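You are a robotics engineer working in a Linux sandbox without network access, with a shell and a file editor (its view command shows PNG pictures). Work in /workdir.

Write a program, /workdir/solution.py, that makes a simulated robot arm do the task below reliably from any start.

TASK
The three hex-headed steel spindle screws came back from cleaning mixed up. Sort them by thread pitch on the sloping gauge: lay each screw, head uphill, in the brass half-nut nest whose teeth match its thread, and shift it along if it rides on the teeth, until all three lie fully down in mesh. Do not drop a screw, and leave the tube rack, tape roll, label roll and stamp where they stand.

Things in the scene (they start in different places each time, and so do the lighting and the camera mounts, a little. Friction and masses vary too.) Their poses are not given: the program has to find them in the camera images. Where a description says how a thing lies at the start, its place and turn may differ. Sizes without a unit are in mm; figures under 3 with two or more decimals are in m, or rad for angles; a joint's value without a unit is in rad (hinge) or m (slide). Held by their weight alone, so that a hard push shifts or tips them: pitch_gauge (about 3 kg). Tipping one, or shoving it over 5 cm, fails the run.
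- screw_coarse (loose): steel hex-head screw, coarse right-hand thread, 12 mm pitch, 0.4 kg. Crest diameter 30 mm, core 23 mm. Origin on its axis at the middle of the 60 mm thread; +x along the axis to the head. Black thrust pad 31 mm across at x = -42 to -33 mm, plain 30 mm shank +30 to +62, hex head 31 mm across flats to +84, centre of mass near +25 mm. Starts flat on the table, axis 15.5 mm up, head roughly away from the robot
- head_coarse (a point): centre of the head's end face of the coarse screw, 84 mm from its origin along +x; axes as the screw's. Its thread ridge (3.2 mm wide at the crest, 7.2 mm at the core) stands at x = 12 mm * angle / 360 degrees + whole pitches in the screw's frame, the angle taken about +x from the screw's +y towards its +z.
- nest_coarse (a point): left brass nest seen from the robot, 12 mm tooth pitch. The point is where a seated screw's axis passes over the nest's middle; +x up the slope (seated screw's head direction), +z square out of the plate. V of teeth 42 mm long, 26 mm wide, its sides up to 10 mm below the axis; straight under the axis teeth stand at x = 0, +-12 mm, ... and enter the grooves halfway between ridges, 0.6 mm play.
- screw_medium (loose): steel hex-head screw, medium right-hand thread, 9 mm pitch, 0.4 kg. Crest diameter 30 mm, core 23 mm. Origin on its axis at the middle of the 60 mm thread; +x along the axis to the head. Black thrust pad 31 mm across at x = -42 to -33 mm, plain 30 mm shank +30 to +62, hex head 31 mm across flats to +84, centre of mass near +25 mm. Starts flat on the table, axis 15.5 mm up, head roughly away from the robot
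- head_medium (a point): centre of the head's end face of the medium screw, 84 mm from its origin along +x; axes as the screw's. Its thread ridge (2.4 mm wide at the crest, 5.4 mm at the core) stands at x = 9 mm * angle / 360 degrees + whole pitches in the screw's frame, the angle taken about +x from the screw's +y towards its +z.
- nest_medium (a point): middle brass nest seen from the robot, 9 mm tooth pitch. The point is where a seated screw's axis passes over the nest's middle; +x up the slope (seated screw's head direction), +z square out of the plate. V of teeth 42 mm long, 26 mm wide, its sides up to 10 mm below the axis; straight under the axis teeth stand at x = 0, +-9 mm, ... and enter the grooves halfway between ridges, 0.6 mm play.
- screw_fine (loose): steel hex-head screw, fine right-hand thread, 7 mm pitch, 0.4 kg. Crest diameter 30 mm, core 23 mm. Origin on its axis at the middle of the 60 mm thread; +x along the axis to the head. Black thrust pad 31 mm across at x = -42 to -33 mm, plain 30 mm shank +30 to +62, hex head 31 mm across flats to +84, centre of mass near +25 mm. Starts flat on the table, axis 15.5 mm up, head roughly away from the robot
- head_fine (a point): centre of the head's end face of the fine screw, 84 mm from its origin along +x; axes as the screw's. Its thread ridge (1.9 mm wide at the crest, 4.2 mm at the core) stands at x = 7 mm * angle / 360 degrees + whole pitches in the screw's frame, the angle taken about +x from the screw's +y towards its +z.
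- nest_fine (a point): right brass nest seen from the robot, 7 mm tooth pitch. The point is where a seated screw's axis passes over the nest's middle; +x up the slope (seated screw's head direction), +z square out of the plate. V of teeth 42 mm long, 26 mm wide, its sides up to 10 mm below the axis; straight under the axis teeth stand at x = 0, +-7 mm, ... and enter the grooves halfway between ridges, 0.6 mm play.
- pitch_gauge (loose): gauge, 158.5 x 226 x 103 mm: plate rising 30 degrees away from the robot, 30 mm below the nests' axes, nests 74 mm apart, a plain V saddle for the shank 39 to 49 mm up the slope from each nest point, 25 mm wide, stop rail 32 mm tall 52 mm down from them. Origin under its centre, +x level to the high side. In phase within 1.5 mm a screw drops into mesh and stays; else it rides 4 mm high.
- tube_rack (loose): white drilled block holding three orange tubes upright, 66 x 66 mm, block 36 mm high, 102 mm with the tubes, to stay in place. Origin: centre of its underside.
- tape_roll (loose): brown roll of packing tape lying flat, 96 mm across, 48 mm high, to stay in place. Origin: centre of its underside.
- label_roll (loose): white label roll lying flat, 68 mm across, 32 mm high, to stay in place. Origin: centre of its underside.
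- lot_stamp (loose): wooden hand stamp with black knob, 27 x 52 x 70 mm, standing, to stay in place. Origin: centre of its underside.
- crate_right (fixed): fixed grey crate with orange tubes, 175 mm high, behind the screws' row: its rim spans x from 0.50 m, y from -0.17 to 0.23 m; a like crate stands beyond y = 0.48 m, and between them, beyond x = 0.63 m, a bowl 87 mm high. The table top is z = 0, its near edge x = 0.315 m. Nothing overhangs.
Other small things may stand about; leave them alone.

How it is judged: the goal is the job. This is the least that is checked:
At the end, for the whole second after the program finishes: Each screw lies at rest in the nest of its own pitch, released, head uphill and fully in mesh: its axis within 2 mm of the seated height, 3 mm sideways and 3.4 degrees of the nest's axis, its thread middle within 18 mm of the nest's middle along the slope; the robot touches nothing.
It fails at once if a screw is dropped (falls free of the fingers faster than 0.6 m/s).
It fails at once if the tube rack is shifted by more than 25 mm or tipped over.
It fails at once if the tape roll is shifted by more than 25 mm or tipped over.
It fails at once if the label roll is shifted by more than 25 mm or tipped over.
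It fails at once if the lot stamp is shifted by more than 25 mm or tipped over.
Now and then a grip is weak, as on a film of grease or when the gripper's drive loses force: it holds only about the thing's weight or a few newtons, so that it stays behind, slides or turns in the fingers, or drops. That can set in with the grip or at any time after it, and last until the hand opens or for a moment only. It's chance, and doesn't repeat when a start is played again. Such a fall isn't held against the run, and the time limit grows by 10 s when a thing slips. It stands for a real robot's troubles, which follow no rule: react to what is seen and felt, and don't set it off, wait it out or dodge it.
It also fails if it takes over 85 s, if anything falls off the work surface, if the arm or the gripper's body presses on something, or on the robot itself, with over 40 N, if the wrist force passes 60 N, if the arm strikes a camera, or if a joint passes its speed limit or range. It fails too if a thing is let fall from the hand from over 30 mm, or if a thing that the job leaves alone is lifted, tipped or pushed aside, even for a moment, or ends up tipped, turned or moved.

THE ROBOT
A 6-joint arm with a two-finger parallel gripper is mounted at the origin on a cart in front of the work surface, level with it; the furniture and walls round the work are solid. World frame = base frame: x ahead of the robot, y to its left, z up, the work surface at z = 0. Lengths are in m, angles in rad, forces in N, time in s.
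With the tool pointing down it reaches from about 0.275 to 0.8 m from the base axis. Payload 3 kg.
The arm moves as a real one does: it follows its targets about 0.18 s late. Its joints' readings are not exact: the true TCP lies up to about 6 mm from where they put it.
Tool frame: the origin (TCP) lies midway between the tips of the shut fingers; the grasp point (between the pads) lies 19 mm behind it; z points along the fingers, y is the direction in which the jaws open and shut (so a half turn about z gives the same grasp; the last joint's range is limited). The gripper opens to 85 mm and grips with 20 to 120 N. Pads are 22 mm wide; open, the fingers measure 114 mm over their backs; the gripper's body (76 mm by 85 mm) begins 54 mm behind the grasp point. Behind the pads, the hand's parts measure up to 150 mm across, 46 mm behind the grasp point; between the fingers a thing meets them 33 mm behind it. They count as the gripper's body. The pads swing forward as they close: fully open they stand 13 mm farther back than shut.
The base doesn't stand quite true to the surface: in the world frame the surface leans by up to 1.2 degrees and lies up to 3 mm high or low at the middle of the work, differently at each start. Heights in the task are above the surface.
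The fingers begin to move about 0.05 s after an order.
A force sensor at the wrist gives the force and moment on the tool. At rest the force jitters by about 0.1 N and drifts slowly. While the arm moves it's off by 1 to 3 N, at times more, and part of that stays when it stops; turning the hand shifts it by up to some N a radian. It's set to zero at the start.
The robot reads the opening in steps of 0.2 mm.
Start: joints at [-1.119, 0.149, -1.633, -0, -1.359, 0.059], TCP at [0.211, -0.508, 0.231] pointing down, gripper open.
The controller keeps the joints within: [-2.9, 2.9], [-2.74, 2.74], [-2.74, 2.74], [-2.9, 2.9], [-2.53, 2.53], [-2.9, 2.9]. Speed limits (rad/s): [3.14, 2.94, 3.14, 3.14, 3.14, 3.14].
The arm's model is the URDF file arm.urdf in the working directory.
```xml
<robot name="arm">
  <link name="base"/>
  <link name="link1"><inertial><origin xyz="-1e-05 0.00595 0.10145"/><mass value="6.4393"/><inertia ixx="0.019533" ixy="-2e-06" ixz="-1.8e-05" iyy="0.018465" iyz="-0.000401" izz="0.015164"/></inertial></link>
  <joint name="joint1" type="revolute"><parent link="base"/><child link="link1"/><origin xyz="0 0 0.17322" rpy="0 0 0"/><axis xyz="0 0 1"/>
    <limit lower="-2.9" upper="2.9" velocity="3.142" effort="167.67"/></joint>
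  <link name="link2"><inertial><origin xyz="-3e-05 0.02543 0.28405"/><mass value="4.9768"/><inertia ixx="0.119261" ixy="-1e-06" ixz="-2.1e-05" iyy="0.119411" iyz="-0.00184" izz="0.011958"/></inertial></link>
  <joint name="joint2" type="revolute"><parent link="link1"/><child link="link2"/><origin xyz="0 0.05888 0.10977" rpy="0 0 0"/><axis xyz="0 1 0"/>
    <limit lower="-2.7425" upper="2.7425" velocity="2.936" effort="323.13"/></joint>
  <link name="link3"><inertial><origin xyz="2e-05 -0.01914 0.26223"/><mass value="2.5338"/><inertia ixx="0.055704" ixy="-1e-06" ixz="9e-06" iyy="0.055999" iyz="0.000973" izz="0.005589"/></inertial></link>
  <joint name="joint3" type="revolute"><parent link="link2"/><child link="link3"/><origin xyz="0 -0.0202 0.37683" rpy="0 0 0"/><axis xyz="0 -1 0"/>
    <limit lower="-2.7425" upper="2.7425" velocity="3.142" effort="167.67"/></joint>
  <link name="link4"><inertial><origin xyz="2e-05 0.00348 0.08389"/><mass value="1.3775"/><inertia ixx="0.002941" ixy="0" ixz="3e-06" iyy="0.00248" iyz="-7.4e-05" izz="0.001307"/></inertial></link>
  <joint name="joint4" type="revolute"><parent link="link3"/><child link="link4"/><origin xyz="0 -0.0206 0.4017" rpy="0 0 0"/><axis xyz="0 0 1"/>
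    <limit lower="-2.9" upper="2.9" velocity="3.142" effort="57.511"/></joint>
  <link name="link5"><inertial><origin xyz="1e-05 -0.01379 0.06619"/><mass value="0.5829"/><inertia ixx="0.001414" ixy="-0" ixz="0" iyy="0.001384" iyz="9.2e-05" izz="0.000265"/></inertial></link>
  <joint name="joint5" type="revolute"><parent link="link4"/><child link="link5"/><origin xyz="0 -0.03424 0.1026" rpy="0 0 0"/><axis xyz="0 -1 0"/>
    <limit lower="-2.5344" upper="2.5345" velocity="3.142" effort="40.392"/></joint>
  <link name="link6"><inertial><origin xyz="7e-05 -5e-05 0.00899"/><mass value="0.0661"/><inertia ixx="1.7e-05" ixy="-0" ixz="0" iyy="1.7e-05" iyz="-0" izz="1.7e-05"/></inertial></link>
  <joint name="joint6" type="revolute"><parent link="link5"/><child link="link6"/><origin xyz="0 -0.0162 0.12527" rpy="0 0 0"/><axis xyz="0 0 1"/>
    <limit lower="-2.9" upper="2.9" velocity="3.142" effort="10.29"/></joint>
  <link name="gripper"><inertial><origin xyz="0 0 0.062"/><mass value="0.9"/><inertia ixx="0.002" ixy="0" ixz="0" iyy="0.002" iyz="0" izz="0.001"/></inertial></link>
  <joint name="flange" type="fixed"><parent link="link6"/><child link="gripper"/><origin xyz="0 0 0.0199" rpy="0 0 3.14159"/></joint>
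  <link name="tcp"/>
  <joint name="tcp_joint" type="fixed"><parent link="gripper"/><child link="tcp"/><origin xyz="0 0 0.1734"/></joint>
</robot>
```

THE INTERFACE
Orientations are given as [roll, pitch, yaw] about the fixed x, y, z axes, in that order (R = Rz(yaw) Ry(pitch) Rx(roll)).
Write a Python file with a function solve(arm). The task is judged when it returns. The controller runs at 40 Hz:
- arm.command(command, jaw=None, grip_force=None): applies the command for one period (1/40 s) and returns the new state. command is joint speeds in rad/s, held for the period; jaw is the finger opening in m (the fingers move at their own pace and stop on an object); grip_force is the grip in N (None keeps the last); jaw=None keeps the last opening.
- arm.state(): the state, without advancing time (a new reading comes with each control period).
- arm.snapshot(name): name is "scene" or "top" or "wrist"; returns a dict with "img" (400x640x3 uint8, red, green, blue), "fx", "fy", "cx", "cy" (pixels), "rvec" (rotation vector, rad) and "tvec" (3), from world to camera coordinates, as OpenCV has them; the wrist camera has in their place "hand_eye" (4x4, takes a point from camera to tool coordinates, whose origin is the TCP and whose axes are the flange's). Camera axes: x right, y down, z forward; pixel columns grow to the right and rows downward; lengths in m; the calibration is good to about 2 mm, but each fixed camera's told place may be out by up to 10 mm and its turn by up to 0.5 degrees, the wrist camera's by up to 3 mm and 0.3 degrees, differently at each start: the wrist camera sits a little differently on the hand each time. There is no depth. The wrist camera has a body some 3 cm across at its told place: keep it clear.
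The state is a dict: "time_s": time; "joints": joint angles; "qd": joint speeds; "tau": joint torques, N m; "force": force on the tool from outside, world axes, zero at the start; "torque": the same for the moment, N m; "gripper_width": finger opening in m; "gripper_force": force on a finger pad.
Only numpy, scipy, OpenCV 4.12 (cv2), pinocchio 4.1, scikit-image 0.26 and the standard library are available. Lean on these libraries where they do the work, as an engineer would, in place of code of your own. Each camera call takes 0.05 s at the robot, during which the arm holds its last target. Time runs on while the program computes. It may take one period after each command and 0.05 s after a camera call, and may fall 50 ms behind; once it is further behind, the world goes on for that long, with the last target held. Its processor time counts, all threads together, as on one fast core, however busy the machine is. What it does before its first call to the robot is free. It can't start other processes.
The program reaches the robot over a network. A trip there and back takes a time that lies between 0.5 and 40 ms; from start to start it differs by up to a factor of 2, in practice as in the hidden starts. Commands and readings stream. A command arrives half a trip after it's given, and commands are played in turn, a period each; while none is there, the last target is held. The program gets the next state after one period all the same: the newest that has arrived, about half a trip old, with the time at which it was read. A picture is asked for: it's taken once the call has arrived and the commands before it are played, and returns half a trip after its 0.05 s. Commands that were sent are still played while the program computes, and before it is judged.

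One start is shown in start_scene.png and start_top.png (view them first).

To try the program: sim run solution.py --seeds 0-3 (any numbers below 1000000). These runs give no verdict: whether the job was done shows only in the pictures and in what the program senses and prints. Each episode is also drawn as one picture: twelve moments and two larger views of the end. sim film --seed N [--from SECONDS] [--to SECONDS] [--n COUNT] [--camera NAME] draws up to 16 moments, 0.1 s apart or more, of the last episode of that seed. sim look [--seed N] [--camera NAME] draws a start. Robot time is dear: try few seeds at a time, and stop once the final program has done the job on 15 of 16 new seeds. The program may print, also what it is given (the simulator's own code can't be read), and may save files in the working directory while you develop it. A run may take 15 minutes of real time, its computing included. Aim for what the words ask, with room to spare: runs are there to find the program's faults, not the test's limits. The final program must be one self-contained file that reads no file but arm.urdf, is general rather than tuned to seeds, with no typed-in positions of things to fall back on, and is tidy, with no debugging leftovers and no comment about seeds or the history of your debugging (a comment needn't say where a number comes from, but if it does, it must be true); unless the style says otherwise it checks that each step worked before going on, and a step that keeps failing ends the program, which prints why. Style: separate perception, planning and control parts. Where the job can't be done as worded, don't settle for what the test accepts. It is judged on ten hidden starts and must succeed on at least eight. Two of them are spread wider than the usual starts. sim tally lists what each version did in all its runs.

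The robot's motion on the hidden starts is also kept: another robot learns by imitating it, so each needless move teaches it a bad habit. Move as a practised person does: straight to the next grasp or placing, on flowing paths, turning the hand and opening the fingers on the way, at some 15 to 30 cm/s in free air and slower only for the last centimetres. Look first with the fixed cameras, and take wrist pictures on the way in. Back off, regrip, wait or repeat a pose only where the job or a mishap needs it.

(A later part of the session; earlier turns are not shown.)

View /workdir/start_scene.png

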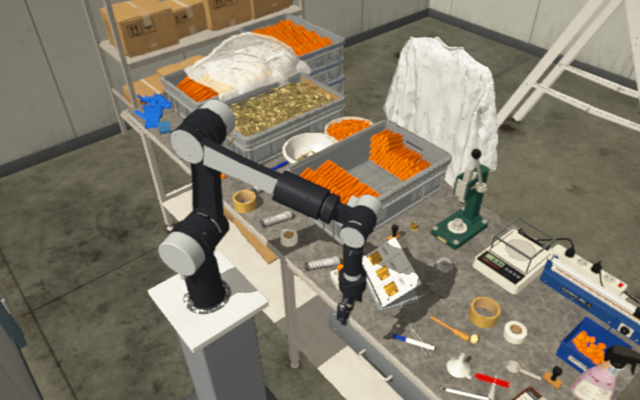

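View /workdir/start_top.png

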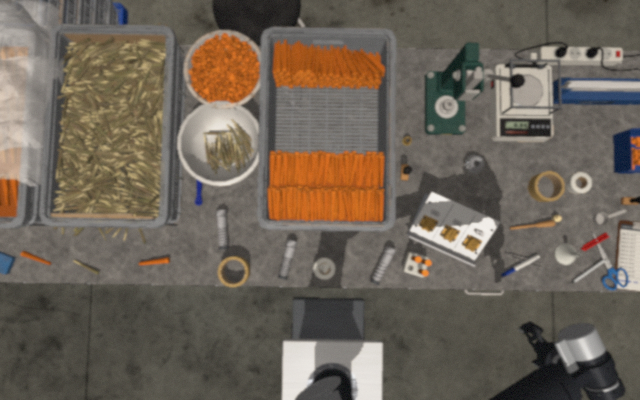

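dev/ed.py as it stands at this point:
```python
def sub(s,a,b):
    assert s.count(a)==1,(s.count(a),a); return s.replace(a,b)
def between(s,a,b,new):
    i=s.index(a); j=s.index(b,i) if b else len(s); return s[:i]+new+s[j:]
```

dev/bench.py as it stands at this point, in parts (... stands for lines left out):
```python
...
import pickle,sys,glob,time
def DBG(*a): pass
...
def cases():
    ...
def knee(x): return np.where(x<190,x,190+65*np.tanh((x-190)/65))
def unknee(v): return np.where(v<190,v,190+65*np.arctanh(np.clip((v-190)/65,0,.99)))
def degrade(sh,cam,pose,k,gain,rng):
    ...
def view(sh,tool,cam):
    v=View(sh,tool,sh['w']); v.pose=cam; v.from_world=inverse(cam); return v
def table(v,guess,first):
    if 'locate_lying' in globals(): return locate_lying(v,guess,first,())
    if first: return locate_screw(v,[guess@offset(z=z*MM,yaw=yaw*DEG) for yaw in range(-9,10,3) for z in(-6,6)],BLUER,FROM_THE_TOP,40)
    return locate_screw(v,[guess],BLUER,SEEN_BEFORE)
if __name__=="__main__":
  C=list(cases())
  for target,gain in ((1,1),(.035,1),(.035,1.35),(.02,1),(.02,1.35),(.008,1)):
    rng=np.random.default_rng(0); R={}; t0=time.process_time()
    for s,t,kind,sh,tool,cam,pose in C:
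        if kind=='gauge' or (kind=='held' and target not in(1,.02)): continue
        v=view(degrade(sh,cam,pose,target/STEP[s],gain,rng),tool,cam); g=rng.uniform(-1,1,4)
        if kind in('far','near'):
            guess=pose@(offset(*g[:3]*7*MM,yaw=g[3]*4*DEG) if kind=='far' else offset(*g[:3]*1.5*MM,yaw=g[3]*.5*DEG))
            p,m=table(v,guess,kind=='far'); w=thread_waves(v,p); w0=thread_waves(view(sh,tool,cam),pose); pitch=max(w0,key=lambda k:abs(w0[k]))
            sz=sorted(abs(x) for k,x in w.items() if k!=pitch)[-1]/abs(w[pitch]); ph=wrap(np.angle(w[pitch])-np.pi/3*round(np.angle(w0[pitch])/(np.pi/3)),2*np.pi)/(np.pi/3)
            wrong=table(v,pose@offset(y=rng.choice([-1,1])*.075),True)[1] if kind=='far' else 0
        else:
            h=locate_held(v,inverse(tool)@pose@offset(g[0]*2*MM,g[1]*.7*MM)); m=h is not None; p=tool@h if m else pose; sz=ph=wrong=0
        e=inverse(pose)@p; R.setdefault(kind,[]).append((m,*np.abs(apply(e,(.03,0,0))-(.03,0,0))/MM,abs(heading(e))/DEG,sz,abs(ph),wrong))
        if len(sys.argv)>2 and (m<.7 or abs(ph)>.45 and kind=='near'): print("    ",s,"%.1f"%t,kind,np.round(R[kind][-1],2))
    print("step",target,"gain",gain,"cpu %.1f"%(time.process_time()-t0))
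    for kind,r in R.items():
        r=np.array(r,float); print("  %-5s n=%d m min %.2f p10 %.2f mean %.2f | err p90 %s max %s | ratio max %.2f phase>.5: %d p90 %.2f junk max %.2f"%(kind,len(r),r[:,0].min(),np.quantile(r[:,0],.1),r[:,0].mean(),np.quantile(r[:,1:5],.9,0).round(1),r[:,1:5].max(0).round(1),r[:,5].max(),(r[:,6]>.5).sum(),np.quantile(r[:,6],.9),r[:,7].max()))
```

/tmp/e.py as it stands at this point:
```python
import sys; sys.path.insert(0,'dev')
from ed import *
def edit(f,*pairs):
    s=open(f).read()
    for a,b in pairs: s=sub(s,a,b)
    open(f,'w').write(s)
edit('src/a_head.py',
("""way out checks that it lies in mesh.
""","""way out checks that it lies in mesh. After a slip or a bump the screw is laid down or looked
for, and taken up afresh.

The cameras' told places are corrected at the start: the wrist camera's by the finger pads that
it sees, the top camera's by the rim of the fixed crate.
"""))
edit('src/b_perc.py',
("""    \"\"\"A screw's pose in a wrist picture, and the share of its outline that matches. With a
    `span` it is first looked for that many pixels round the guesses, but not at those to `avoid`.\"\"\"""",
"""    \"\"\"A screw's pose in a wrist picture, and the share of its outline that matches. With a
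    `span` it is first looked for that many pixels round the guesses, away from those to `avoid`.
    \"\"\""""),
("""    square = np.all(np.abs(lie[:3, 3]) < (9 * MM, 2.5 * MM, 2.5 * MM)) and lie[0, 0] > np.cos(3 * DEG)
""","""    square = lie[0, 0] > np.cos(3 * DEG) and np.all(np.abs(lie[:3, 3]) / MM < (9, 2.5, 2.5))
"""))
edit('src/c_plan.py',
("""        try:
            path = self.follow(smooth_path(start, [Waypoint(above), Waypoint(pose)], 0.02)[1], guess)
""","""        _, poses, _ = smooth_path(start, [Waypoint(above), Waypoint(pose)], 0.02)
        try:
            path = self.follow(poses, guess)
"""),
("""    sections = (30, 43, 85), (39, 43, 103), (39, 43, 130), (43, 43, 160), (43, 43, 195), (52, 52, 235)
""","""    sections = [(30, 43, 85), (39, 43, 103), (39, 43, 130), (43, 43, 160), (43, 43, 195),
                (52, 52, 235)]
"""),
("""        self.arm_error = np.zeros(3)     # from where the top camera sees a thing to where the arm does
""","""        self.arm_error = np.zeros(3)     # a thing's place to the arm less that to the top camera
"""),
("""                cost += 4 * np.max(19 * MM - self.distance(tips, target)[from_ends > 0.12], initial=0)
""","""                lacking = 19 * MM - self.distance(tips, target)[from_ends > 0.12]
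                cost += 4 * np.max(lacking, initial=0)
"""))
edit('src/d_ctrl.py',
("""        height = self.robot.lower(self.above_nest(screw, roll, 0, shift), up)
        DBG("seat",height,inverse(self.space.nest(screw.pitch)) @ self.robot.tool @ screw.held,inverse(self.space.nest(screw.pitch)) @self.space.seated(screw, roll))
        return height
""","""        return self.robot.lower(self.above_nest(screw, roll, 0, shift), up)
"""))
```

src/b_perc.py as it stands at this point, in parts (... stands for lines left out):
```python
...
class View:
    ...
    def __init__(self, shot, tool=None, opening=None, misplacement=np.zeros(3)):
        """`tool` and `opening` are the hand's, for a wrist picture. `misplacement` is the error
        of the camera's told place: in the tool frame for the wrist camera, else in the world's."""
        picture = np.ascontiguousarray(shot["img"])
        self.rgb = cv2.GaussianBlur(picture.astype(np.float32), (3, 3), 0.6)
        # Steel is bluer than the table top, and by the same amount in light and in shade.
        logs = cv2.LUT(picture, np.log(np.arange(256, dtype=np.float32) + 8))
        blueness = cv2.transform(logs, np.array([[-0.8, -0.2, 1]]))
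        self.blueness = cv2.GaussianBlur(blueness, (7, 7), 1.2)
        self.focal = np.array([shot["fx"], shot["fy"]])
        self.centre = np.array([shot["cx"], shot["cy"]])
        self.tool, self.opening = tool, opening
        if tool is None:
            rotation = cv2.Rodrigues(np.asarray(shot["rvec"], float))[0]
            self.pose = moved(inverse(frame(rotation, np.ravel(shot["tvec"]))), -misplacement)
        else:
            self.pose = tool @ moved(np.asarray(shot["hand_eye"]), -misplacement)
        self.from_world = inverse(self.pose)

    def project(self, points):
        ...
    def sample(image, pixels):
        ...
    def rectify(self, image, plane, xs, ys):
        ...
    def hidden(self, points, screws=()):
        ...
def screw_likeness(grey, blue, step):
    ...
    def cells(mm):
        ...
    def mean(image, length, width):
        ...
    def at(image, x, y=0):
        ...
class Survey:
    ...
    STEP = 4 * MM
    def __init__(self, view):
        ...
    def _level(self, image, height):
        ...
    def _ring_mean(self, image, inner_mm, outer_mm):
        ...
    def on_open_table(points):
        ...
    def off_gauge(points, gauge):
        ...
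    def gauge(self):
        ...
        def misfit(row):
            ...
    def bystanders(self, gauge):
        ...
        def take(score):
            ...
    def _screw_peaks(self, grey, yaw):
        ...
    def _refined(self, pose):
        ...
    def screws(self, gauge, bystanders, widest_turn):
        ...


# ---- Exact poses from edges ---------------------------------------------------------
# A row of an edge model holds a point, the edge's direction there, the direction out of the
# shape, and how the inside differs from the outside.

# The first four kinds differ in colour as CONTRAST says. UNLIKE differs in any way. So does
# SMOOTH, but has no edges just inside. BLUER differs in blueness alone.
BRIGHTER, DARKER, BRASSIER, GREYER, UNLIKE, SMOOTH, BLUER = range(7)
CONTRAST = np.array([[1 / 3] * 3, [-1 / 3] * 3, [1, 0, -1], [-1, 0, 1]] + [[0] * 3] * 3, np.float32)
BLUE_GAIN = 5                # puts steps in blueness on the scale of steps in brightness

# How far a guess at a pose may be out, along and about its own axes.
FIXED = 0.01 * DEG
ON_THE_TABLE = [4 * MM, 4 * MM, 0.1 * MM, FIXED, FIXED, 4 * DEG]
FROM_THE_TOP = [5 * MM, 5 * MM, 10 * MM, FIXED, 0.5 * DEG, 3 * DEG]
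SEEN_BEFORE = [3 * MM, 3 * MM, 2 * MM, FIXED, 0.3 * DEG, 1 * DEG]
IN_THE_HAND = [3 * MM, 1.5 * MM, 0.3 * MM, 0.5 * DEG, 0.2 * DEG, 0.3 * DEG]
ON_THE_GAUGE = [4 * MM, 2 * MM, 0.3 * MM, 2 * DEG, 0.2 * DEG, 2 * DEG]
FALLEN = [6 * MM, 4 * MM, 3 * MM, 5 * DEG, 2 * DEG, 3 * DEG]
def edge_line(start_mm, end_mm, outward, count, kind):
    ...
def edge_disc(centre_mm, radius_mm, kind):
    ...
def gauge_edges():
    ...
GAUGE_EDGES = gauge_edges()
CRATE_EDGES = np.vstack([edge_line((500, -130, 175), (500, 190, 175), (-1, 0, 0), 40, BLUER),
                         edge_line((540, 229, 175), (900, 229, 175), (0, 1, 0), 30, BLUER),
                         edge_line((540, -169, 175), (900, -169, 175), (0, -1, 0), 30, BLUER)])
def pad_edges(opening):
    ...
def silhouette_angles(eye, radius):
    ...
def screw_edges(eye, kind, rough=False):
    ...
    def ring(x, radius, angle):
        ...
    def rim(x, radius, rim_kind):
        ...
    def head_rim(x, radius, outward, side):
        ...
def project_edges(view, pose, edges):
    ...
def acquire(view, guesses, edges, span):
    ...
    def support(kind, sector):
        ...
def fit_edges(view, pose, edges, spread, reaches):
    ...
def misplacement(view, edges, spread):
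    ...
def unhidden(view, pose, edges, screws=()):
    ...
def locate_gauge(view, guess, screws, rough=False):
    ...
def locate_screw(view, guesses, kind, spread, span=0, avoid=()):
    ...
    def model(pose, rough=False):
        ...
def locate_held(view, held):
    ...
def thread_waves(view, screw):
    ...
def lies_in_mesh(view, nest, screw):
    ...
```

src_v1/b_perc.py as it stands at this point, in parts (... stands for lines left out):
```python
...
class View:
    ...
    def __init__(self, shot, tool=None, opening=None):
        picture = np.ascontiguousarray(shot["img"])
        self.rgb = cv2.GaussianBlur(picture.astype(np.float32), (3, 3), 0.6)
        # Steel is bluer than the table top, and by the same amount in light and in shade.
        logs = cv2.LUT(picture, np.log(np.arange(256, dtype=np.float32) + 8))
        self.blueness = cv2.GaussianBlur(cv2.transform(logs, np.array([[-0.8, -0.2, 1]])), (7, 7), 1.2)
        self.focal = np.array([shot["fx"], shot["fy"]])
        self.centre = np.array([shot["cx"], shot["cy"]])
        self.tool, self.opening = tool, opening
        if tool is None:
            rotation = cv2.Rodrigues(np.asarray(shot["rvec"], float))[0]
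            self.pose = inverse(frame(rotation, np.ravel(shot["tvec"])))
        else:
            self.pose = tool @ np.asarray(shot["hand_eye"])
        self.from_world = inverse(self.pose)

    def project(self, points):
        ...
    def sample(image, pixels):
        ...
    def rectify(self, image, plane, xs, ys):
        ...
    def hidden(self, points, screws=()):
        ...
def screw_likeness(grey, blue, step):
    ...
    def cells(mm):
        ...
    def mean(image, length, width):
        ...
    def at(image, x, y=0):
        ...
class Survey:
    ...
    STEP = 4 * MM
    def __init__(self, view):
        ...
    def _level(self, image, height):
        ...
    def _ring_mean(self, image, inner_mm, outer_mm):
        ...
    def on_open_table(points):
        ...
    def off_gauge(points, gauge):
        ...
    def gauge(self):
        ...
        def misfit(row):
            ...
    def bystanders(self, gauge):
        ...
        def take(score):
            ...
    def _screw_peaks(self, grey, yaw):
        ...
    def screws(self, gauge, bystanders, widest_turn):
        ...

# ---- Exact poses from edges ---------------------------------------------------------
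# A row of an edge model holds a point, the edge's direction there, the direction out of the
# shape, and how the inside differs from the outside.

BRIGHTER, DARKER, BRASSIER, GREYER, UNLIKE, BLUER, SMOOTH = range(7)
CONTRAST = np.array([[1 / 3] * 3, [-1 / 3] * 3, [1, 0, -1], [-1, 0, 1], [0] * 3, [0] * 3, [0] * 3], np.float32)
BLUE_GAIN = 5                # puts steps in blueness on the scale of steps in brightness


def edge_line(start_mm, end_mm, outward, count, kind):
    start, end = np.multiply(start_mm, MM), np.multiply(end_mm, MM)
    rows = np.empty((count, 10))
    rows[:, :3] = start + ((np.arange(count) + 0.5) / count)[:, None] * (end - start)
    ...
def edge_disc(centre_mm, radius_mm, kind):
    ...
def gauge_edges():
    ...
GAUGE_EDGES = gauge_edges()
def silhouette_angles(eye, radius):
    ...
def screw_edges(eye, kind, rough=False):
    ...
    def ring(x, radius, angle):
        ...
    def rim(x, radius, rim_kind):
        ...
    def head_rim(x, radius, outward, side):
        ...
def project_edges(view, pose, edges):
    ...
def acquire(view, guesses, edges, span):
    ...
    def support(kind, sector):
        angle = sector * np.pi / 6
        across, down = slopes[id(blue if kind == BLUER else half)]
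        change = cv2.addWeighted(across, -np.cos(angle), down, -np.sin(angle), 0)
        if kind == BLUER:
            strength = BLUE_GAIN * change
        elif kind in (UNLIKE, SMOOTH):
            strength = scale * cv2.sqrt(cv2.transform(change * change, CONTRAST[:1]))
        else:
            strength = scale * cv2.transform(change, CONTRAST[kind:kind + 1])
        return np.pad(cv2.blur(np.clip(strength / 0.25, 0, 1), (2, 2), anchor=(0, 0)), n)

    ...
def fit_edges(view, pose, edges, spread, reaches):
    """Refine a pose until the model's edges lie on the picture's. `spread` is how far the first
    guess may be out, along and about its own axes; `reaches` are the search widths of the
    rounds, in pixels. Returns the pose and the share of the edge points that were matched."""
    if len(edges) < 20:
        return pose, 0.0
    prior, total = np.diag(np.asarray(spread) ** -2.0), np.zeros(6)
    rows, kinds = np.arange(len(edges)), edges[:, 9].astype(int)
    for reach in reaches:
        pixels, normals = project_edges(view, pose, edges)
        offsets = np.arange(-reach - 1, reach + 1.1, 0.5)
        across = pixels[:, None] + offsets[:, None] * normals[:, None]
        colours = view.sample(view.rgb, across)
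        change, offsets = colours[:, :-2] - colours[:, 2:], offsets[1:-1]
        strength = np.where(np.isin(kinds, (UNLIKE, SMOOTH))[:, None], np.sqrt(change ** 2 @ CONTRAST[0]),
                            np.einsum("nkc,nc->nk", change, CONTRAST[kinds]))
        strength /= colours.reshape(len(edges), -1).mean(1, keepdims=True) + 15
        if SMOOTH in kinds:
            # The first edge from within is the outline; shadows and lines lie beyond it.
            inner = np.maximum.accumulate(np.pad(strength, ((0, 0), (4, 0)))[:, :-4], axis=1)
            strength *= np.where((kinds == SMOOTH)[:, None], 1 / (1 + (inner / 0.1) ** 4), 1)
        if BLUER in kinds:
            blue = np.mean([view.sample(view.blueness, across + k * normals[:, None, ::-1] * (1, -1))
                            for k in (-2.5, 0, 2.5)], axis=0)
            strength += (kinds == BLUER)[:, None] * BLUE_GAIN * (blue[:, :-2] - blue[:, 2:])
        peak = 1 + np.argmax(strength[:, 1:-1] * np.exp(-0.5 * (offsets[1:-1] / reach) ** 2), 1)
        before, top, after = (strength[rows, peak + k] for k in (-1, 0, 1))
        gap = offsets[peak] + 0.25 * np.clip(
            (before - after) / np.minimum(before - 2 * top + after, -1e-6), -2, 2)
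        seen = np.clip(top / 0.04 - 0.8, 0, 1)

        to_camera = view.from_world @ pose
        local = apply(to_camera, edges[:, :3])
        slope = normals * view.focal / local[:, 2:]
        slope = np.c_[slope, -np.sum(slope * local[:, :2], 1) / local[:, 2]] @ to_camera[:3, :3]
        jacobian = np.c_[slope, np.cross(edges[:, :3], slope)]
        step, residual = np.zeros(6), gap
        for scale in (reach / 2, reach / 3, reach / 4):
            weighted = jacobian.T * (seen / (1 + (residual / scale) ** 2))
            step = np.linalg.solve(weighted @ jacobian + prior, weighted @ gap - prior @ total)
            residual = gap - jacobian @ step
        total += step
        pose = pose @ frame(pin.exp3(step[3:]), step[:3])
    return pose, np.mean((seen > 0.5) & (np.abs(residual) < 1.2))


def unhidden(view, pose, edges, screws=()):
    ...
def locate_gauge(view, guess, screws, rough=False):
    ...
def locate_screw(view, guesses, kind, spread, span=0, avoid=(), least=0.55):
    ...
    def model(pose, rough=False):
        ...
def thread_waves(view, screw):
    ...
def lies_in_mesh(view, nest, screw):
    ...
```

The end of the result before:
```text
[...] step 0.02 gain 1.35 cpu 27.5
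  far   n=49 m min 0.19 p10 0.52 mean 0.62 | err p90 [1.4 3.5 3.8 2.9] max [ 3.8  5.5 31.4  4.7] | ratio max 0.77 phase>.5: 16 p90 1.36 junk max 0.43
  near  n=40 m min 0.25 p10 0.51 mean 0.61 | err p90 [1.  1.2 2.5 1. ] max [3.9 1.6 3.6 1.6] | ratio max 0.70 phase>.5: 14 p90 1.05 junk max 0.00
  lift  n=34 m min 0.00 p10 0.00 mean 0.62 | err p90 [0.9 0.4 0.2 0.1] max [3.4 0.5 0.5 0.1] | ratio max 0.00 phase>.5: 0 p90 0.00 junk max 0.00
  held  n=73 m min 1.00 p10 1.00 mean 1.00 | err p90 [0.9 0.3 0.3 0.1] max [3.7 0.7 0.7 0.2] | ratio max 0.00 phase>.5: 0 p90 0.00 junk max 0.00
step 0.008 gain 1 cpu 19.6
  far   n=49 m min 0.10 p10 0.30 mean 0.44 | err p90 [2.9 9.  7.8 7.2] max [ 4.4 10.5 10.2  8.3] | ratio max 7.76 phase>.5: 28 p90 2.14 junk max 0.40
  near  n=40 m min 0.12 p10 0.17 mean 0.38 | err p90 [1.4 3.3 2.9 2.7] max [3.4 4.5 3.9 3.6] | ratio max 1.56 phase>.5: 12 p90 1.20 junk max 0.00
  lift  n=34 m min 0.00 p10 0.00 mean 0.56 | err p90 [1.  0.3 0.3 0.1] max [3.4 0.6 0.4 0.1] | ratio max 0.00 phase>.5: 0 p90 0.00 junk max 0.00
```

```bash
cd /workdir && cat > dev/mkref.py <<'EOF'
import sys; sys.argv=['x','src_v2']
exec(open('dev/bench.py').read().split('if __name__')[0])
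out=[]
for s,t,kind,sh,tool,cam,pose in cases():
    v=view(sh,tool,cam)
    if s!=103:
        if kind in('far','near'):
            pose=table(v,pose,True)[0]; pose,m=table(v,pose,False)
            if m<.9: print('skip',s,t,m); continue
        elif kind!='gauge':
            h=locate_held(v,inverse(tool)@pose)
            if h is None: continue
            pose=tool@h
    out.append((s,t,kind,sh,tool,cam,pose,thread_waves(v,pose)))
pickle.dump(out,open('data/cases.pkl','wb')); print(len(out))
EOF
python dev/mkref.py
python - <<'EOF'
s=open('/workdir/dev/bench.py').read()
s=s.replace("C=list(cases())","C=pickle.load(open('data/cases.pkl','rb')); import os; exec(os.environ.get('PATCH',''))")
s=s.replace("for s,t,kind,sh,tool,cam,pose in C:","for s,t,kind,sh,tool,cam,pose,w0 in C:").replace(" w0=thread_waves(view(sh,tool,cam),pose);","")
s=s.replace("for target,gain in ((1,1),(.035,1),(.035,1.35),(.02,1),(.02,1.35),(.008,1)):","for target,gain in eval(os.environ.get('SET','(1,1),(.035,1.35),(.02,1),(.02,1.35),(.008,1)')):")
s=s.replace("(kind=='held' and target not in(1,.02))","(kind=='held' and not os.environ.get('HELD'))")
open('/workdir/dev/bench.py','w').write(s)
EOF
SET="(1,1),(.02,1),(.008,1.35)" PATCH="BLUER_=BLUER
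def table(v,guess,first):
    if first: return locate_screw(v,[guess@offset(z=z*MM,yaw=yaw*DEG) for yaw in range(-9,10,3) for z in(-6,6)],UNLIKE,FROM_THE_TOP,40)
    return locate_screw(v,[guess],UNLIKE,SEEN_BEFORE)" python dev/bench.py; ls data/look2 | wc -l
```

```text
242
step 1 gain 1 cpu 10.9
  far   n=49 m min 0.56 p10 0.63 mean 0.71 | err p90 [0.8 1.2 2.1 1.4] max [3.9 2.3 7.5 3.9] | ratio max 0.38 phase>.5: 3 p90 0.47 junk max 0.36
  near  n=40 m min 0.45 p10 0.59 mean 0.69 | err p90 [0.6 1.  1.1 1. ] max [1.9 3.5 1.5 3.5] | ratio max 0.15 phase>.5: 2 p90 0.45 junk max 0.00
  lift  n=34 m min 1.00 p10 1.00 mean 1.00 | err p90 [0.  0.1 0.2 0.1] max [1.  0.6 0.3 0.1] | ratio max 0.00 phase>.5: 0 p90 0.00 junk max 0.00
step 0.02 gain 1 cpu 30.1
  far   n=49 m min 0.61 p10 0.64 mean 0.72 | err p90 [1.2 1.7 3.4 1.6] max [ 4.1  7.5 18.4  6.3] | ratio max 1.97 phase>.5: 9 p90 0.89 junk max 0.45
  near  n=40 m min 0.46 p10 0.59 mean 0.68 | err p90 [0.7 1.  1.1 0.9] max [1.8 2.2 1.5 2.4] | ratio max 0.38 phase>.5: 7 p90 0.56 junk max 0.00
  lift  n=34 m min 0.00 p10 0.00 mean 0.53 | err p90 [0.  0.1 0.2 0.1] max [1.1 0.3 0.4 0.1] | ratio max 0.00 phase>.5: 0 p90 0.00 junk max 0.00
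step 0.008 gain 1.35 cpu 24.9
  far   n=49 m min 0.49 p10 0.63 mean 0.72 | err p90 [0.7 1.6 1.6 1.9] max [ 6.6  7.7 18.5  3.9] | ratio max 1.69 phase>.5: 21 p90 1.28 junk max 0.45
  near  n=40 m min 0.44 p10 0.60 mean 0.69 | err p90 [0.6 0.9 1.  0.7] max [1.8 2.1 1.5 2.4] | ratio max 0.83 phase>.5: 15 p90 1.16 junk max 0.00
  lift  n=34 m min 0.00 p10 0.00 mean 0.68 | err p90 [0.3 0.2 0.2 0.1] max [0.8 0.3 0.5 0.1] | ratio max 0.00 phase>.5: 0 p90 0.00 junk max 0.00
31
```

```bash
cd /workdir && mkdir -p src_x && cat > /tmp/e.py <<'EOF'
import sys,shutil; sys.path.insert(0,'dev')
from ed import *
shutil.copy('src/a_head.py','src_x/a_head.py')
s=open('src/b_perc.py').read()
s=sub(s,"""        self.blueness = cv2.GaussianBlur(blueness, (7, 7), 1.2)
""","""        if P['burn']:
            burnt = cv2.LUT(picture[..., 1], np.clip((np.arange(256, dtype=np.float32) - P['k0']) / (255-P['k0']), 0, 1)**P['pw'])
            lit = picture[::8, ::8, 1] > 90
            blueness += burnt * (np.median(blueness[::8, ::8][lit]) + P['delta'])
        self.blueness = cv2.GaussianBlur(blueness, (7, 7), 1.2)
""")
s=sub(s,"""            strength += (kinds == BLUER)[:, None] * BLUE_GAIN * (blue[:, :-2] - blue[:, 2:])
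""","""            strength += (kinds == BLUER)[:, None] * P['gain'] * (blue[:, :-2] - blue[:, 2:])
            un = np.sqrt(change ** 2 @ CONTRAST[BRIGHTER]) / (colours.reshape(len(edges), -1).mean(1, keepdims=True) + 15)
            strength += (kinds == BLUER)[:, None] * P['cap'] * un / (un + P['half'])
""")
s=s.replace("strength = BLUE_GAIN * change","strength = P['gain'] * change")
s="P=dict(burn=0,k0=195,pw=1,delta=.03,gain=5,cap=0,half=.06)\n"+s
open('src_x/b_perc.py','w').write(s)
EOF
python /tmp/e.py
run(){ echo "##### $1"; SET="(1,1),(.035,1.35),(.02,1),(.008,1.2)" PATCH="P.update($1)" python dev/bench.py src_x; }
run "burn=1,gain=10" > /tmp/o1 & run "burn=1,gain=7,cap=.06" > /tmp/o2 & run "burn=0,gain=10" >/tmp/o3 & wait; cat /tmp/o1 /tmp/o2 /tmp/o3
```

```text
##### burn=1,gain=10
step 1 gain 1 cpu 7.2
  far   n=49 m min 0.95 p10 0.98 mean 0.99 | err p90 [0.4 0.1 1.5 0.1] max [0.6 0.5 2.3 0.1] | ratio max 0.18 phase>.5: 0 p90 0.28 junk max 0.53
  near  n=40 m min 0.96 p10 0.99 mean 1.00 | err p90 [0.4 0.1 0.9 0.1] max [0.6 0.3 1.4 0.2] | ratio max 0.15 phase>.5: 0 p90 0.21 junk max 0.00
  lift  n=34 m min 1.00 p10 1.00 mean 1.00 | err p90 [0.1 0.1 0.2 0.1] max [1.  0.6 0.3 0.1] | ratio max 0.00 phase>.5: 0 p90 0.00 junk max 0.00
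step 0.035 gain 1.35 cpu 26.8
  far   n=49 m min 0.80 p10 0.86 mean 0.96 | err p90 [0.5 0.2 1.4 0.2] max [0.7 0.6 1.7 0.3] | ratio max 0.32 phase>.5: 3 p90 0.48 junk max 0.46
  near  n=40 m min 0.83 p10 0.90 mean 0.96 | err p90 [0.4 0.2 1.  0.1] max [0.6 0.3 1.4 0.2] | ratio max 0.23 phase>.5: 1 p90 0.26 junk max 0.00
  lift  n=34 m min 1.00 p10 1.00 mean 1.00 | err p90 [0.3 0.2 0.2 0.1] max [0.8 0.5 0.5 0.1] | ratio max 0.00 phase>.5: 0 p90 0.00 junk max 0.00
step 0.02 gain 1 cpu 28.5
  far   n=49 m min 0.68 p10 0.85 mean 0.94 | err p90 [0.4 0.1 1.  0.1] max [0.7 0.3 1.2 0.3] | ratio max 0.45 phase>.5: 2 p90 0.37 junk max 0.49
  near  n=40 m min 0.56 p10 0.87 mean 0.95 | err p90 [0.3 0.1 0.6 0.1] max [0.5 0.4 0.9 0.3] | ratio max 0.47 phase>.5: 0 p90 0.28 junk max 0.00
  lift  n=34 m min 0.00 p10 1.00 mean 0.97 | err p90 [0.3 0.2 0.2 0.1] max [1.1 0.6 0.4 0.2] | ratio max 0.00 phase>.5: 0 p90 0.00 junk max 0.00
step 0.008 gain 1.2 cpu 29.9
  far   n=49 m min 0.29 p10 0.44 mean 0.56 | err p90 [1.8 6.8 5.1 5.8] max [2.2 9.9 7.3 8.5] | ratio max 1.45 phase>.5: 20 p90 1.45 junk max 0.46
  near  n=40 m min 0.39 p10 0.43 mean 0.58 | err p90 [0.8 0.5 2.2 0.3] max [1.7 3.  3.1 2.4] | ratio max 0.73 phase>.5: 11 p90 0.85 junk max 0.00
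  lift  n=34 m min 0.00 p10 0.00 mean 0.68 | err p90 [0.2 0.2 0.2 0.1] max [1.  0.3 0.4 0.1] | ratio max 0.00 phase>.5: 0 p90 0.00 junk max 0.00
##### burn=1,gain=7,cap=.06
step 1 gain 1 cpu 7.7
  far   n=49 m min 0.97 p10 1.00 mean 1.00 | err p90 [0.3 0.1 1.2 0.1] max [0.5 0.6 2.3 0.3] | ratio max 0.18 phase>.5: 0 p90 0.24 junk max 0.58
  near  n=40 m min 0.99 p10 1.00 mean 1.00 | err p90 [0.3 0.1 0.7 0.1] max [0.6 0.4 1.1 0.2] | ratio max 0.15 phase>.5: 0 p90 0.18 junk max 0.00
  lift  n=34 m min 1.00 p10 1.00 mean 1.00 | err p90 [0.1 0.1 0.2 0.1] max [1.  0.6 0.3 0.1] | ratio max 0.00 phase>.5: 0 p90 0.00 junk max 0.00
step 0.035 gain 1.35 cpu 28.7
  far   n=49 m min 0.81 p10 0.88 mean 0.97 | err p90 [0.3 0.2 1.1 0.2] max [0.6 0.4 1.7 0.3] | ratio max 0.31 phase>.5: 3 p90 0.32 junk max 0.46
  near  n=40 m min 0.84 p10 0.91 mean 0.97 | err p90 [0.4 0.2 0.8 0.1] max [0.5 0.4 1.  0.2] | ratio max 0.23 phase>.5: 1 p90 0.28 junk max 0.00
  lift  n=34 m min 1.00 p10 1.00 mean 1.00 | err p90 [0.4 0.2 0.2 0.1] max [0.8 0.5 0.5 0.2] | ratio max 0.00 phase>.5: 0 p90 0.00 junk max 0.00
step 0.02 gain 1 cpu 26.9
  far   n=49 m min 0.82 p10 0.96 mean 0.98 | err p90 [0.3 0.2 1.  0.2] max [0.4 0.3 1.8 0.3] | ratio max 0.46 phase>.5: 1 p90 0.28 junk max 0.45
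  near  n=40 m min 0.77 p10 0.95 mean 0.98 | err p90 [0.3 0.1 0.5 0.1] max [0.7 0.6 1.1 0.2] | ratio max 0.47 phase>.5: 0 p90 0.28 junk max 0.00
  lift  n=34 m min 1.00 p10 1.00 mean 1.00 | err p90 [0.3 0.1 0.2 0.1] max [1.1 0.5 0.4 0.2] | ratio max 0.00 phase>.5: 0 p90 0.00 junk max 0.00
step 0.008 gain 1.2 cpu 30.1
  far   n=49 m min 0.35 p10 0.49 mean 0.69 | err p90 [0.8 5.2 3.1 4.4] max [1.1 8.  3.6 6.6] | ratio max 1.37 phase>.5: 14 p90 1.23 junk max 0.42
  near  n=40 m min 0.61 p10 0.66 mean 0.77 | err p90 [0.5 0.2 1.  0.2] max [1.4 0.5 2.4 0.3] | ratio max 0.73 phase>.5: 9 p90 0.65 junk max 0.00
  lift  n=34 m min 0.00 p10 0.00 mean 0.85 | err p90 [0.4 0.2 0.2 0.1] max [1.  0.6 0.4 0.1] | ratio max 0.00 phase>.5: 0 p90 0.00 junk max 0.00
##### burn=0,gain=10
step 1 gain 1 cpu 8.9
  far   n=49 m min 0.95 p10 1.00 mean 1.00 | err p90 [0.  0.  0.1 0.1] max [0.  0.1 0.5 0.2] | ratio max 0.18 phase>.5: 0 p90 0.25 junk max 0.53
  near  n=40 m min 0.97 p10 1.00 mean 1.00 | err p90 [0.  0.  0.1 0. ] max [0.  0.  0.2 0. ] | ratio max 0.15 phase>.5: 0 p90 0.18 junk max 0.00
  lift  n=34 m min 1.00 p10 1.00 mean 1.00 | err p90 [0.1 0.1 0.2 0.1] max [1.  0.6 0.3 0.1] | ratio max 0.00 phase>.5: 0 p90 0.00 junk max 0.00
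step 0.035 gain 1.35 cpu 30.5
  far   n=49 m min 0.62 p10 0.69 mean 0.90 | err p90 [0.5 0.5 2.1 0.3] max [0.7 1.7 3.1 1.4] | ratio max 0.67 phase>.5: 10 p90 0.64 junk max 0.53
  near  n=40 m min 0.58 p10 0.80 mean 0.92 | err p90 [0.5 0.3 1.6 0.2] max [0.8 1.6 2.1 1.5] | ratio max 0.56 phase>.5: 8 p90 0.76 junk max 0.00
  lift  n=34 m min 0.00 p10 1.00 mean 0.94 | err p90 [0.9 0.3 0.2 0.1] max [2.6 0.5 0.5 0.2] | ratio max 0.00 phase>.5: 0 p90 0.00 junk max 0.00
step 0.02 gain 1 cpu 26.9
  far   n=49 m min 0.64 p10 0.92 mean 0.96 | err p90 [0.3 0.3 1.4 0.1] max [0.9 2.3 3.2 2. ] | ratio max 0.44 phase>.5: 3 p90 0.42 junk max 0.49
  near  n=40 m min 0.78 p10 0.88 mean 0.95 | err p90 [0.3 0.2 0.9 0.1] max [1.2 0.5 2.1 0.5] | ratio max 0.50 phase>.5: 2 p90 0.28 junk max 0.00
  lift  n=34 m min 0.00 p10 1.00 mean 0.97 | err p90 [0.3 0.2 0.2 0.1] max [1.5 0.6 0.4 0.2] | ratio max 0.00 phase>.5: 0 p90 0.00 junk max 0.00
step 0.008 gain 1.2 cpu 30.0
  far   n=49 m min 0.49 p10 0.57 mean 0.67 | err p90 [0.8 2.7 3.1 2.3] max [ 1.5  5.6 12.5  4.8] | ratio max 0.64 phase>.5: 13 p90 0.75 junk max 0.49
  near  n=40 m min 0.44 p10 0.56 mean 0.68 | err p90 [0.9 1.1 2.  0.9] max [1.3 2.7 2.6 2.4] | ratio max 0.99 phase>.5: 11 p90 0.92 junk max 0.00
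  lift  n=34 m min 0.00 p10 0.00 mean 0.65 | err p90 [0.8 0.1 0.2 0.1] max [2.9 0.3 0.7 0.1] | ratio max 0.00 phase>.5: 0 p90 0.00 junk max 0.00
```

```bash
cd /workdir && python - <<'EOF'
import sys; sys.path.insert(0,'dev')
from ed import *
s=open('src_x/b_perc.py').read()
s=sub(s,"""            strength = P['gain'] * change
""","""            strength = P['gain'] * change
            if P['acq']:
                c2 = cv2.addWeighted(colour_slopes[0], -np.cos(angle), colour_slopes[1], -np.sin(angle), 0)
                un = scale * cv2.sqrt(cv2.transform(c2 * c2, CONTRAST[:1]))
                strength += P['acq'] * un / (un + .15)
""").replace("P=dict(","P=dict(acq=0,")
open('src_x/b_perc.py','w').write(s)
EOF
run(){ echo "##### $1"; SET="(1,1),(.035,1.35),(.015,1.1)" PATCH="P.update($1)" python dev/bench.py src_x; }
run "burn=1,gain=8,cap=.08" > /tmp/o1 & run "burn=1,gain=8,cap=.08,acq=.1" > /tmp/o2 & run "burn=1,gain=8,cap=.06,delta=.05" >/tmp/o3 &  run "burn=1,gain=8,cap=.06,k0=205,delta=.02" >/tmp/o4 & wait; cat /tmp/o1 /tmp/o2 /tmp/o3 /tmp/o4; ls data/look2 | wc -l
```

```text
##### burn=1,gain=8,cap=.08
step 1 gain 1 cpu 9.3
  far   n=49 m min 0.97 p10 1.00 mean 1.00 | err p90 [0.3 0.2 1.2 0.1] max [0.5 0.5 2.2 0.3] | ratio max 0.18 phase>.5: 0 p90 0.24 junk max 0.58
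  near  n=40 m min 0.99 p10 1.00 mean 1.00 | err p90 [0.3 0.1 0.7 0.1] max [0.6 0.4 1.1 0.3] | ratio max 0.15 phase>.5: 0 p90 0.18 junk max 0.00
  lift  n=34 m min 1.00 p10 1.00 mean 1.00 | err p90 [0.1 0.1 0.2 0.1] max [1.  0.6 0.3 0.1] | ratio max 0.00 phase>.5: 0 p90 0.00 junk max 0.00
step 0.035 gain 1.35 cpu 30.4
  far   n=49 m min 0.86 p10 0.89 mean 0.97 | err p90 [0.2 0.2 1.1 0.2] max [0.5 0.4 1.8 0.3] | ratio max 0.31 phase>.5: 3 p90 0.33 junk max 0.50
  near  n=40 m min 0.86 p10 0.91 mean 0.97 | err p90 [0.4 0.2 0.8 0.1] max [0.5 0.4 1.  0.2] | ratio max 0.23 phase>.5: 1 p90 0.28 junk max 0.00
  lift  n=34 m min 1.00 p10 1.00 mean 1.00 | err p90 [0.4 0.2 0.2 0.1] max [0.8 0.5 0.5 0.2] | ratio max 0.00 phase>.5: 0 p90 0.00 junk max 0.00
step 0.015 gain 1.1 cpu 23.4
  far   n=49 m min 0.54 p10 0.82 mean 0.93 | err p90 [0.3 0.5 1.2 0.2] max [0.6 5.  1.9 4.2] | ratio max 0.86 phase>.5: 4 p90 0.37 junk max 0.53
  near  n=40 m min 0.70 p10 0.92 mean 0.95 | err p90 [0.2 0.2 0.4 0.1] max [0.6 0.5 0.9 0.2] | ratio max 0.66 phase>.5: 1 p90 0.27 junk max 0.00
  lift  n=34 m min 1.00 p10 1.00 mean 1.00 | err p90 [0.4 0.1 0.2 0.1] max [1.1 0.6 0.4 0.1] | ratio max 0.00 phase>.5: 0 p90 0.00 junk max 0.00
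##### burn=1,gain=8,cap=.08,acq=.1
step 1 gain 1 cpu 11.2
  far   n=49 m min 0.97 p10 1.00 mean 1.00 | err p90 [0.3 0.2 1.2 0.1] max [0.5 0.5 2.2 0.3] | ratio max 0.18 phase>.5: 0 p90 0.24 junk max 0.58
  near  n=40 m min 0.99 p10 1.00 mean 1.00 | err p90 [0.3 0.1 0.7 0.1] max [0.6 0.4 1.1 0.3] | ratio max 0.15 phase>.5: 0 p90 0.18 junk max 0.00
  lift  n=34 m min 1.00 p10 1.00 mean 1.00 | err p90 [0.1 0.1 0.2 0.1] max [1.  0.6 0.3 0.1] | ratio max 0.00 phase>.5: 0 p90 0.00 junk max 0.00
step 0.035 gain 1.35 cpu 30.3
  far   n=49 m min 0.86 p10 0.89 mean 0.97 | err p90 [0.2 0.2 1.1 0.2] max [0.5 0.4 1.7 0.3] | ratio max 0.30 phase>.5: 3 p90 0.33 junk max 0.50
  near  n=40 m min 0.86 p10 0.91 mean 0.97 | err p90 [0.4 0.2 0.8 0.1] max [0.5 0.4 1.  0.2] | ratio max 0.23 phase>.5: 1 p90 0.28 junk max 0.00
  lift  n=34 m min 1.00 p10 1.00 mean 1.00 | err p90 [0.4 0.2 0.2 0.1] max [0.8 0.5 0.5 0.2] | ratio max 0.00 phase>.5: 0 p90 0.00 junk max 0.00
step 0.015 gain 1.1 cpu 24.5
  far   n=49 m min 0.71 p10 0.87 mean 0.94 | err p90 [0.3 0.3 1.1 0.2] max [0.5 3.6 1.8 2.9] | ratio max 0.84 phase>.5: 2 p90 0.36 junk max 0.53
  near  n=40 m min 0.70 p10 0.92 mean 0.95 | err p90 [0.2 0.2 0.4 0.1] max [0.6 0.5 0.9 0.2] | ratio max 0.66 phase>.5: 1 p90 0.27 junk max 0.00
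  lift  n=34 m min 1.00 p10 1.00 mean 1.00 | err p90 [0.4 0.1 0.2 0.1] max [1.1 0.6 0.4 0.1] | ratio max 0.00 phase>.5: 0 p90 0.00 junk max 0.00
##### burn=1,gain=8,cap=.06,delta=.05
step 1 gain 1 cpu 10.1
  far   n=49 m min 0.96 p10 1.00 mean 1.00 | err p90 [0.3 0.1 1.1 0.1] max [0.4 0.5 2.1 0.3] | ratio max 0.18 phase>.5: 0 p90 0.24 junk max 0.56
  near  n=40 m min 0.99 p10 1.00 mean 1.00 | err p90 [0.3 0.1 0.7 0. ] max [0.5 0.4 1.  0.2] | ratio max 0.15 phase>.5: 0 p90 0.18 junk max 0.00
  lift  n=34 m min 1.00 p10 1.00 mean 1.00 | err p90 [0.1 0.1 0.2 0.1] max [1.  0.6 0.3 0.1] | ratio max 0.00 phase>.5: 0 p90 0.00 junk max 0.00
step 0.035 gain 1.35 cpu 29.9
  far   n=49 m min 0.80 p10 0.92 mean 0.97 | err p90 [0.2 0.2 0.9 0.2] max [0.3 0.6 1.6 0.2] | ratio max 0.26 phase>.5: 2 p90 0.29 junk max 0.47
  near  n=40 m min 0.91 p10 0.95 mean 0.98 | err p90 [0.3 0.1 0.5 0.1] max [0.4 0.2 0.8 0.2] | ratio max 0.23 phase>.5: 1 p90 0.26 junk max 0.00
  lift  n=34 m min 1.00 p10 1.00 mean 1.00 | err p90 [0.3 0.2 0.3 0.1] max [0.8 0.5 0.5 0.1] | ratio max 0.00 phase>.5: 0 p90 0.00 junk max 0.00
step 0.015 gain 1.1 cpu 25.5
  far   n=49 m min 0.54 p10 0.79 mean 0.93 | err p90 [0.3 0.3 1.1 0.2] max [0.5 5.5 2.4 5.2] | ratio max 2.90 phase>.5: 3 p90 0.36 junk max 0.50
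  near  n=40 m min 0.66 p10 0.91 mean 0.95 | err p90 [0.2 0.2 0.5 0.1] max [0.2 0.3 0.7 0.4] | ratio max 0.65 phase>.5: 1 p90 0.29 junk max 0.00
  lift  n=34 m min 0.00 p10 1.00 mean 0.97 | err p90 [0.2 0.1 0.2 0.1] max [1.1 0.6 0.4 0.2] | ratio max 0.00 phase>.5: 0 p90 0.00 junk max 0.00
##### burn=1,gain=8,cap=.06,k0=205,delta=.02
step 1 gain 1 cpu 9.7
  far   n=49 m min 0.96 p10 1.00 mean 1.00 | err p90 [0.3 0.1 1.1 0.1] max [0.6 0.4 2.1 0.2] | ratio max 0.18 phase>.5: 0 p90 0.25 junk max 0.60
  near  n=40 m min 0.99 p10 1.00 mean 1.00 | err p90 [0.3 0.1 0.7 0. ] max [0.5 0.3 1.1 0.2] | ratio max 0.15 phase>.5: 0 p90 0.19 junk max 0.00
  lift  n=34 m min 1.00 p10 1.00 mean 1.00 | err p90 [0.1 0.1 0.2 0.1] max [1.  0.6 0.3 0.1] | ratio max 0.00 phase>.5: 0 p90 0.00 junk max 0.00
step 0.035 gain 1.35 cpu 30.0
  far   n=49 m min 0.86 p10 0.92 mean 0.98 | err p90 [0.4 0.2 1.3 0.2] max [0.7 0.5 2.  0.3] | ratio max 0.24 phase>.5: 1 p90 0.30 junk max 0.46
  near  n=40 m min 0.77 p10 0.92 mean 0.97 | err p90 [0.4 0.2 0.7 0.1] max [0.4 0.3 0.9 0.2] | ratio max 0.22 phase>.5: 0 p90 0.24 junk max 0.00
  lift  n=34 m min 1.00 p10 1.00 mean 1.00 | err p90 [0.3 0.2 0.2 0.1] max [0.8 0.5 0.5 0.1] | ratio max 0.00 phase>.5: 0 p90 0.00 junk max 0.00
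step 0.015 gain 1.1 cpu 25.6
  far   n=49 m min 0.75 p10 0.93 mean 0.97 | err p90 [0.3 0.2 0.8 0.2] max [0.5 0.4 1.5 0.2] | ratio max 0.45 phase>.5: 3 p90 0.31 junk max 0.50
  near  n=40 m min 0.74 p10 0.93 mean 0.97 | err p90 [0.2 0.2 0.4 0.1] max [0.5 0.4 0.9 0.2] | ratio max 0.68 phase>.5: 0 p90 0.32 junk max 0.00
  lift  n=34 m min 1.00 p10 1.00 mean 1.00 | err p90 [0.3 0.1 0.2 0.1] max [1.1 0.6 0.4 0.2] | ratio max 0.00 phase>.5: 0 p90 0.00 junk max 0.00
52
```

```bash
cd /workdir && python - <<'EOF'
import sys; sys.path.insert(0,'dev')
from ed import *
s=open('src/b_perc.py').read()
s=sub(s,"""        # Steel is bluer than the table top, and by the same amount in light and in shade.
        logs = cv2.LUT(picture, np.log(np.arange(256, dtype=np.float32) + 8))
        blueness = cv2.transform(logs, np.array([[-0.8, -0.2, 1]]))
""","""        # Steel is bluer than the table top, and by the same amount in light and in shade.
        # Highlights burn out to white; they get back a tint a little bluer than the usual one.
        levels, green = np.arange(256, dtype=np.float32), picture[..., 1]
        blueness = cv2.transform(cv2.LUT(picture, np.log(levels + 8)), np.array([[-0.8, -0.2, 1]]))
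        usual = np.median(blueness[::8, ::8][green[::8, ::8] >= np.median(green[::8, ::8])])
        blueness += cv2.LUT(green, np.clip((levels - 205) / 50, 0, 1)) * (usual + 0.03)
""")
s=sub(s,"""        strength = np.where(np.isin(kinds, (UNLIKE, SMOOTH))[:, None],
""","""        strength = np.where((kinds >= UNLIKE)[:, None],
""")
s=sub(s,"""            strength += (kinds == BLUER)[:, None] * BLUE_GAIN * (blue[:, :-2] - blue[:, 2:])
""","""            tint = BLUE_GAIN * (blue[:, :-2] - blue[:, 2:])
            strength = np.where((kinds == BLUER)[:, None],
                                tint + 0.07 * strength / (np.abs(strength) + 0.06), strength)
""")
s=sub(s,"BLUER differs in blueness alone.","BLUER differs in blueness; other differences count\n# for little, since shadows make them too.")
s=sub(s,"BLUE_GAIN = 5 ","BLUE_GAIN = 8 ")
s=sub(s,"CONTRAST = np.array([[1 / 3] * 3, [-1 / 3] * 3, [1, 0, -1], [-1, 0, 1]] + [[0] * 3] * 3, np.float32)","CONTRAST = np.array([[1 / 3] * 3, [-1 / 3] * 3, [1, 0, -1], [-1, 0, 1]] + [[0] * 3] * 3, np.float32)")
open('src/b_perc.py','w').write(s)
EOF
cat > dev/t23.py <<'EOF'
# held screw turned out of the expected pose; gauge and on-gauge screws under brighter light
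import sys; sys.argv=['x']+sys.argv[1:]
exec(open('dev/bench.py').read().split('if __name__')[0])
C=pickle.load(open('data/cases.pkl','rb')); rng=np.random.default_rng(0)
for ang in (3,6,10,15,25,-6,-15):
    R={}
    for s,t,kind,sh,tool,cam,pose,w0 in C[::2]:
        if kind not in('lift','held'): continue
        v=view(sh,tool,cam); h=offset(z=-.012)@offset(pitch=ang*DEG)@offset(z=.012)@inverse(tool)@pose
        R.setdefault(kind,[]).append([locate_screw(v,[tool@h],k,IN_THE_HAND,24)[1] for k in(UNLIKE,BLUER)])
    print(ang,{k:(np.mean(r,0).round(2),np.max(r,0).round(2)) for k,r in R.items()})
for gain in (1,1.2,1.4,.7):
    R={}
    for s,t,kind,sh,tool,cam,pose,w0 in C:
        if kind not in('gauge','held'): continue
        v=view(degrade(sh,cam,pose,1,gain,rng),tool,cam); g=rng.uniform(-1,1,3)
        p,m=locate_screw(v,[pose@offset(g[0]*2*MM,g[1]*.7*MM)],UNLIKE,*((ON_THE_GAUGE,24) if kind=='gauge' else (IN_THE_HAND,24)))
        R.setdefault(kind,[]).append((m,*np.abs((inverse(pose)@p)[:3,3])/MM))
    print('gain',gain,{k:("min %.2f p10 %.2f"%(np.min(r,0)[0],np.quantile(r,.1,0)[0]),np.quantile(r,.9,0)[1:].round(1),np.max(r,0)[1:].round(1)) for k,r in R.items()})
EOF
SET="(1,1),(.035,1.35),(.015,1.1)" python dev/bench.py > /tmp/o1 & python dev/t23.py > /tmp/o2 & wait; cat /tmp/o1 /tmp/o2;  ls data/look2 | wc -l
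```

```text
step 1 gain 1 cpu 6.2
  far   n=49 m min 0.97 p10 1.00 mean 1.00 | err p90 [0.2 0.1 1.  0.1] max [0.4 0.5 2.  0.3] | ratio max 0.18 phase>.5: 0 p90 0.23 junk max 0.56
  near  n=40 m min 0.99 p10 1.00 mean 1.00 | err p90 [0.3 0.1 0.7 0. ] max [0.4 0.3 1.  0.2] | ratio max 0.15 phase>.5: 0 p90 0.18 junk max 0.00
  lift  n=34 m min 1.00 p10 1.00 mean 1.00 | err p90 [0.1 0.1 0.2 0.1] max [1.  0.6 0.3 0.1] | ratio max 0.00 phase>.5: 0 p90 0.00 junk max 0.00
step 0.035 gain 1.35 cpu 22.4
  far   n=49 m min 0.82 p10 0.95 mean 0.98 | err p90 [0.3 0.2 1.  0.2] max [0.3 0.7 1.9 0.3] | ratio max 0.24 phase>.5: 1 p90 0.23 junk max 0.46
  near  n=40 m min 0.88 p10 0.95 mean 0.98 | err p90 [0.3 0.2 0.4 0.1] max [0.5 0.2 0.6 0.2] | ratio max 0.22 phase>.5: 1 p90 0.19 junk max 0.00
  lift  n=34 m min 0.00 p10 1.00 mean 0.97 | err p90 [0.3 0.2 0.2 0.1] max [0.8 0.5 0.5 0.1] | ratio max 0.00 phase>.5: 0 p90 0.00 junk max 0.00
step 0.015 gain 1.1 cpu 27.1
  far   n=49 m min 0.71 p10 0.95 mean 0.98 | err p90 [0.2 0.2 0.8 0.2] max [0.3 3.2 1.5 2.7] | ratio max 0.67 phase>.5: 1 p90 0.28 junk max 0.51
  near  n=40 m min 0.83 p10 0.96 mean 0.98 | err p90 [0.2 0.1 0.4 0.1] max [0.3 0.2 0.6 0.2] | ratio max 0.67 phase>.5: 0 p90 0.34 junk max 0.00
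  lift  n=34 m min 1.00 p10 1.00 mean 1.00 | err p90 [0.2 0.1 0.2 0.1] max [1.1 0.6 0.4 0.2] | ratio max 0.00 phase>.5: 0 p90 0.00 junk max 0.00
3 {'lift': (array([0.73, 0.96]), array([0.95, 1.  ])), 'held': (array([0.87, 0.66]), array([0.95, 0.98]))}
6 {'lift': (array([0.65, 0.88]), array([0.91, 1.  ])), 'held': (array([0.76, 0.66]), array([0.91, 1.  ]))}
10 {'lift': (array([0.49, 0.73]), array([0.71, 0.92])), 'held': (array([0.54, 0.58]), array([0.74, 0.85]))}
15 {'lift': (array([0.4 , 0.65]), array([0.54, 0.77])), 'held': (array([0.5 , 0.53]), array([0.8 , 0.79]))}
25 {'lift': (array([0.4 , 0.56]), array([0.57, 0.65])), 'held': (array([0.51, 0.46]), array([0.67, 0.73]))}
-6 {'lift': (array([0.7 , 0.77]), array([0.84, 0.98])), 'held': (array([0.71, 0.56]), array([0.91, 1.  ]))}
-15 {'lift': (array([0.47, 0.59]), array([0.62, 0.69])), 'held': (array([0.54, 0.51]), array([0.73, 0.73]))}
gain 1 {'held': ('min 0.73 p10 0.82', array([0. , 0.1, 0.3]), array([0.2, 0.2, 0.5])), 'gauge': ('min 0.76 p10 0.88', array([0.5, 0.2, 0.4]), array([3.9, 0.7, 1.1]))}
gain 1.2 {'held': ('min 0.78 p10 0.84', array([0.1, 0.1, 0.3]), array([0.2, 0.2, 0.4])), 'gauge': ('min 0.81 p10 0.87', array([0.6, 0.3, 0.3]), array([3.7, 0.4, 1.1]))}
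gain 1.4 {'held': ('min 0.61 p10 0.82', array([0.2, 0.1, 0.3]), array([0.4, 0.6, 0.5])), 'gauge': ('min 0.51 p10 0.82', array([1. , 0.3, 0.3]), array([3.5, 0.5, 0.6]))}
gain 0.7 {'held': ('min 0.69 p10 0.83', array([0.1, 0.1, 0.3]), array([0.2, 0.2, 0.5])), 'gauge': ('min 0.78 p10 0.88', array([0.4, 0.2, 0.5]), array([3.9, 0.4, 0.8]))}
66
```

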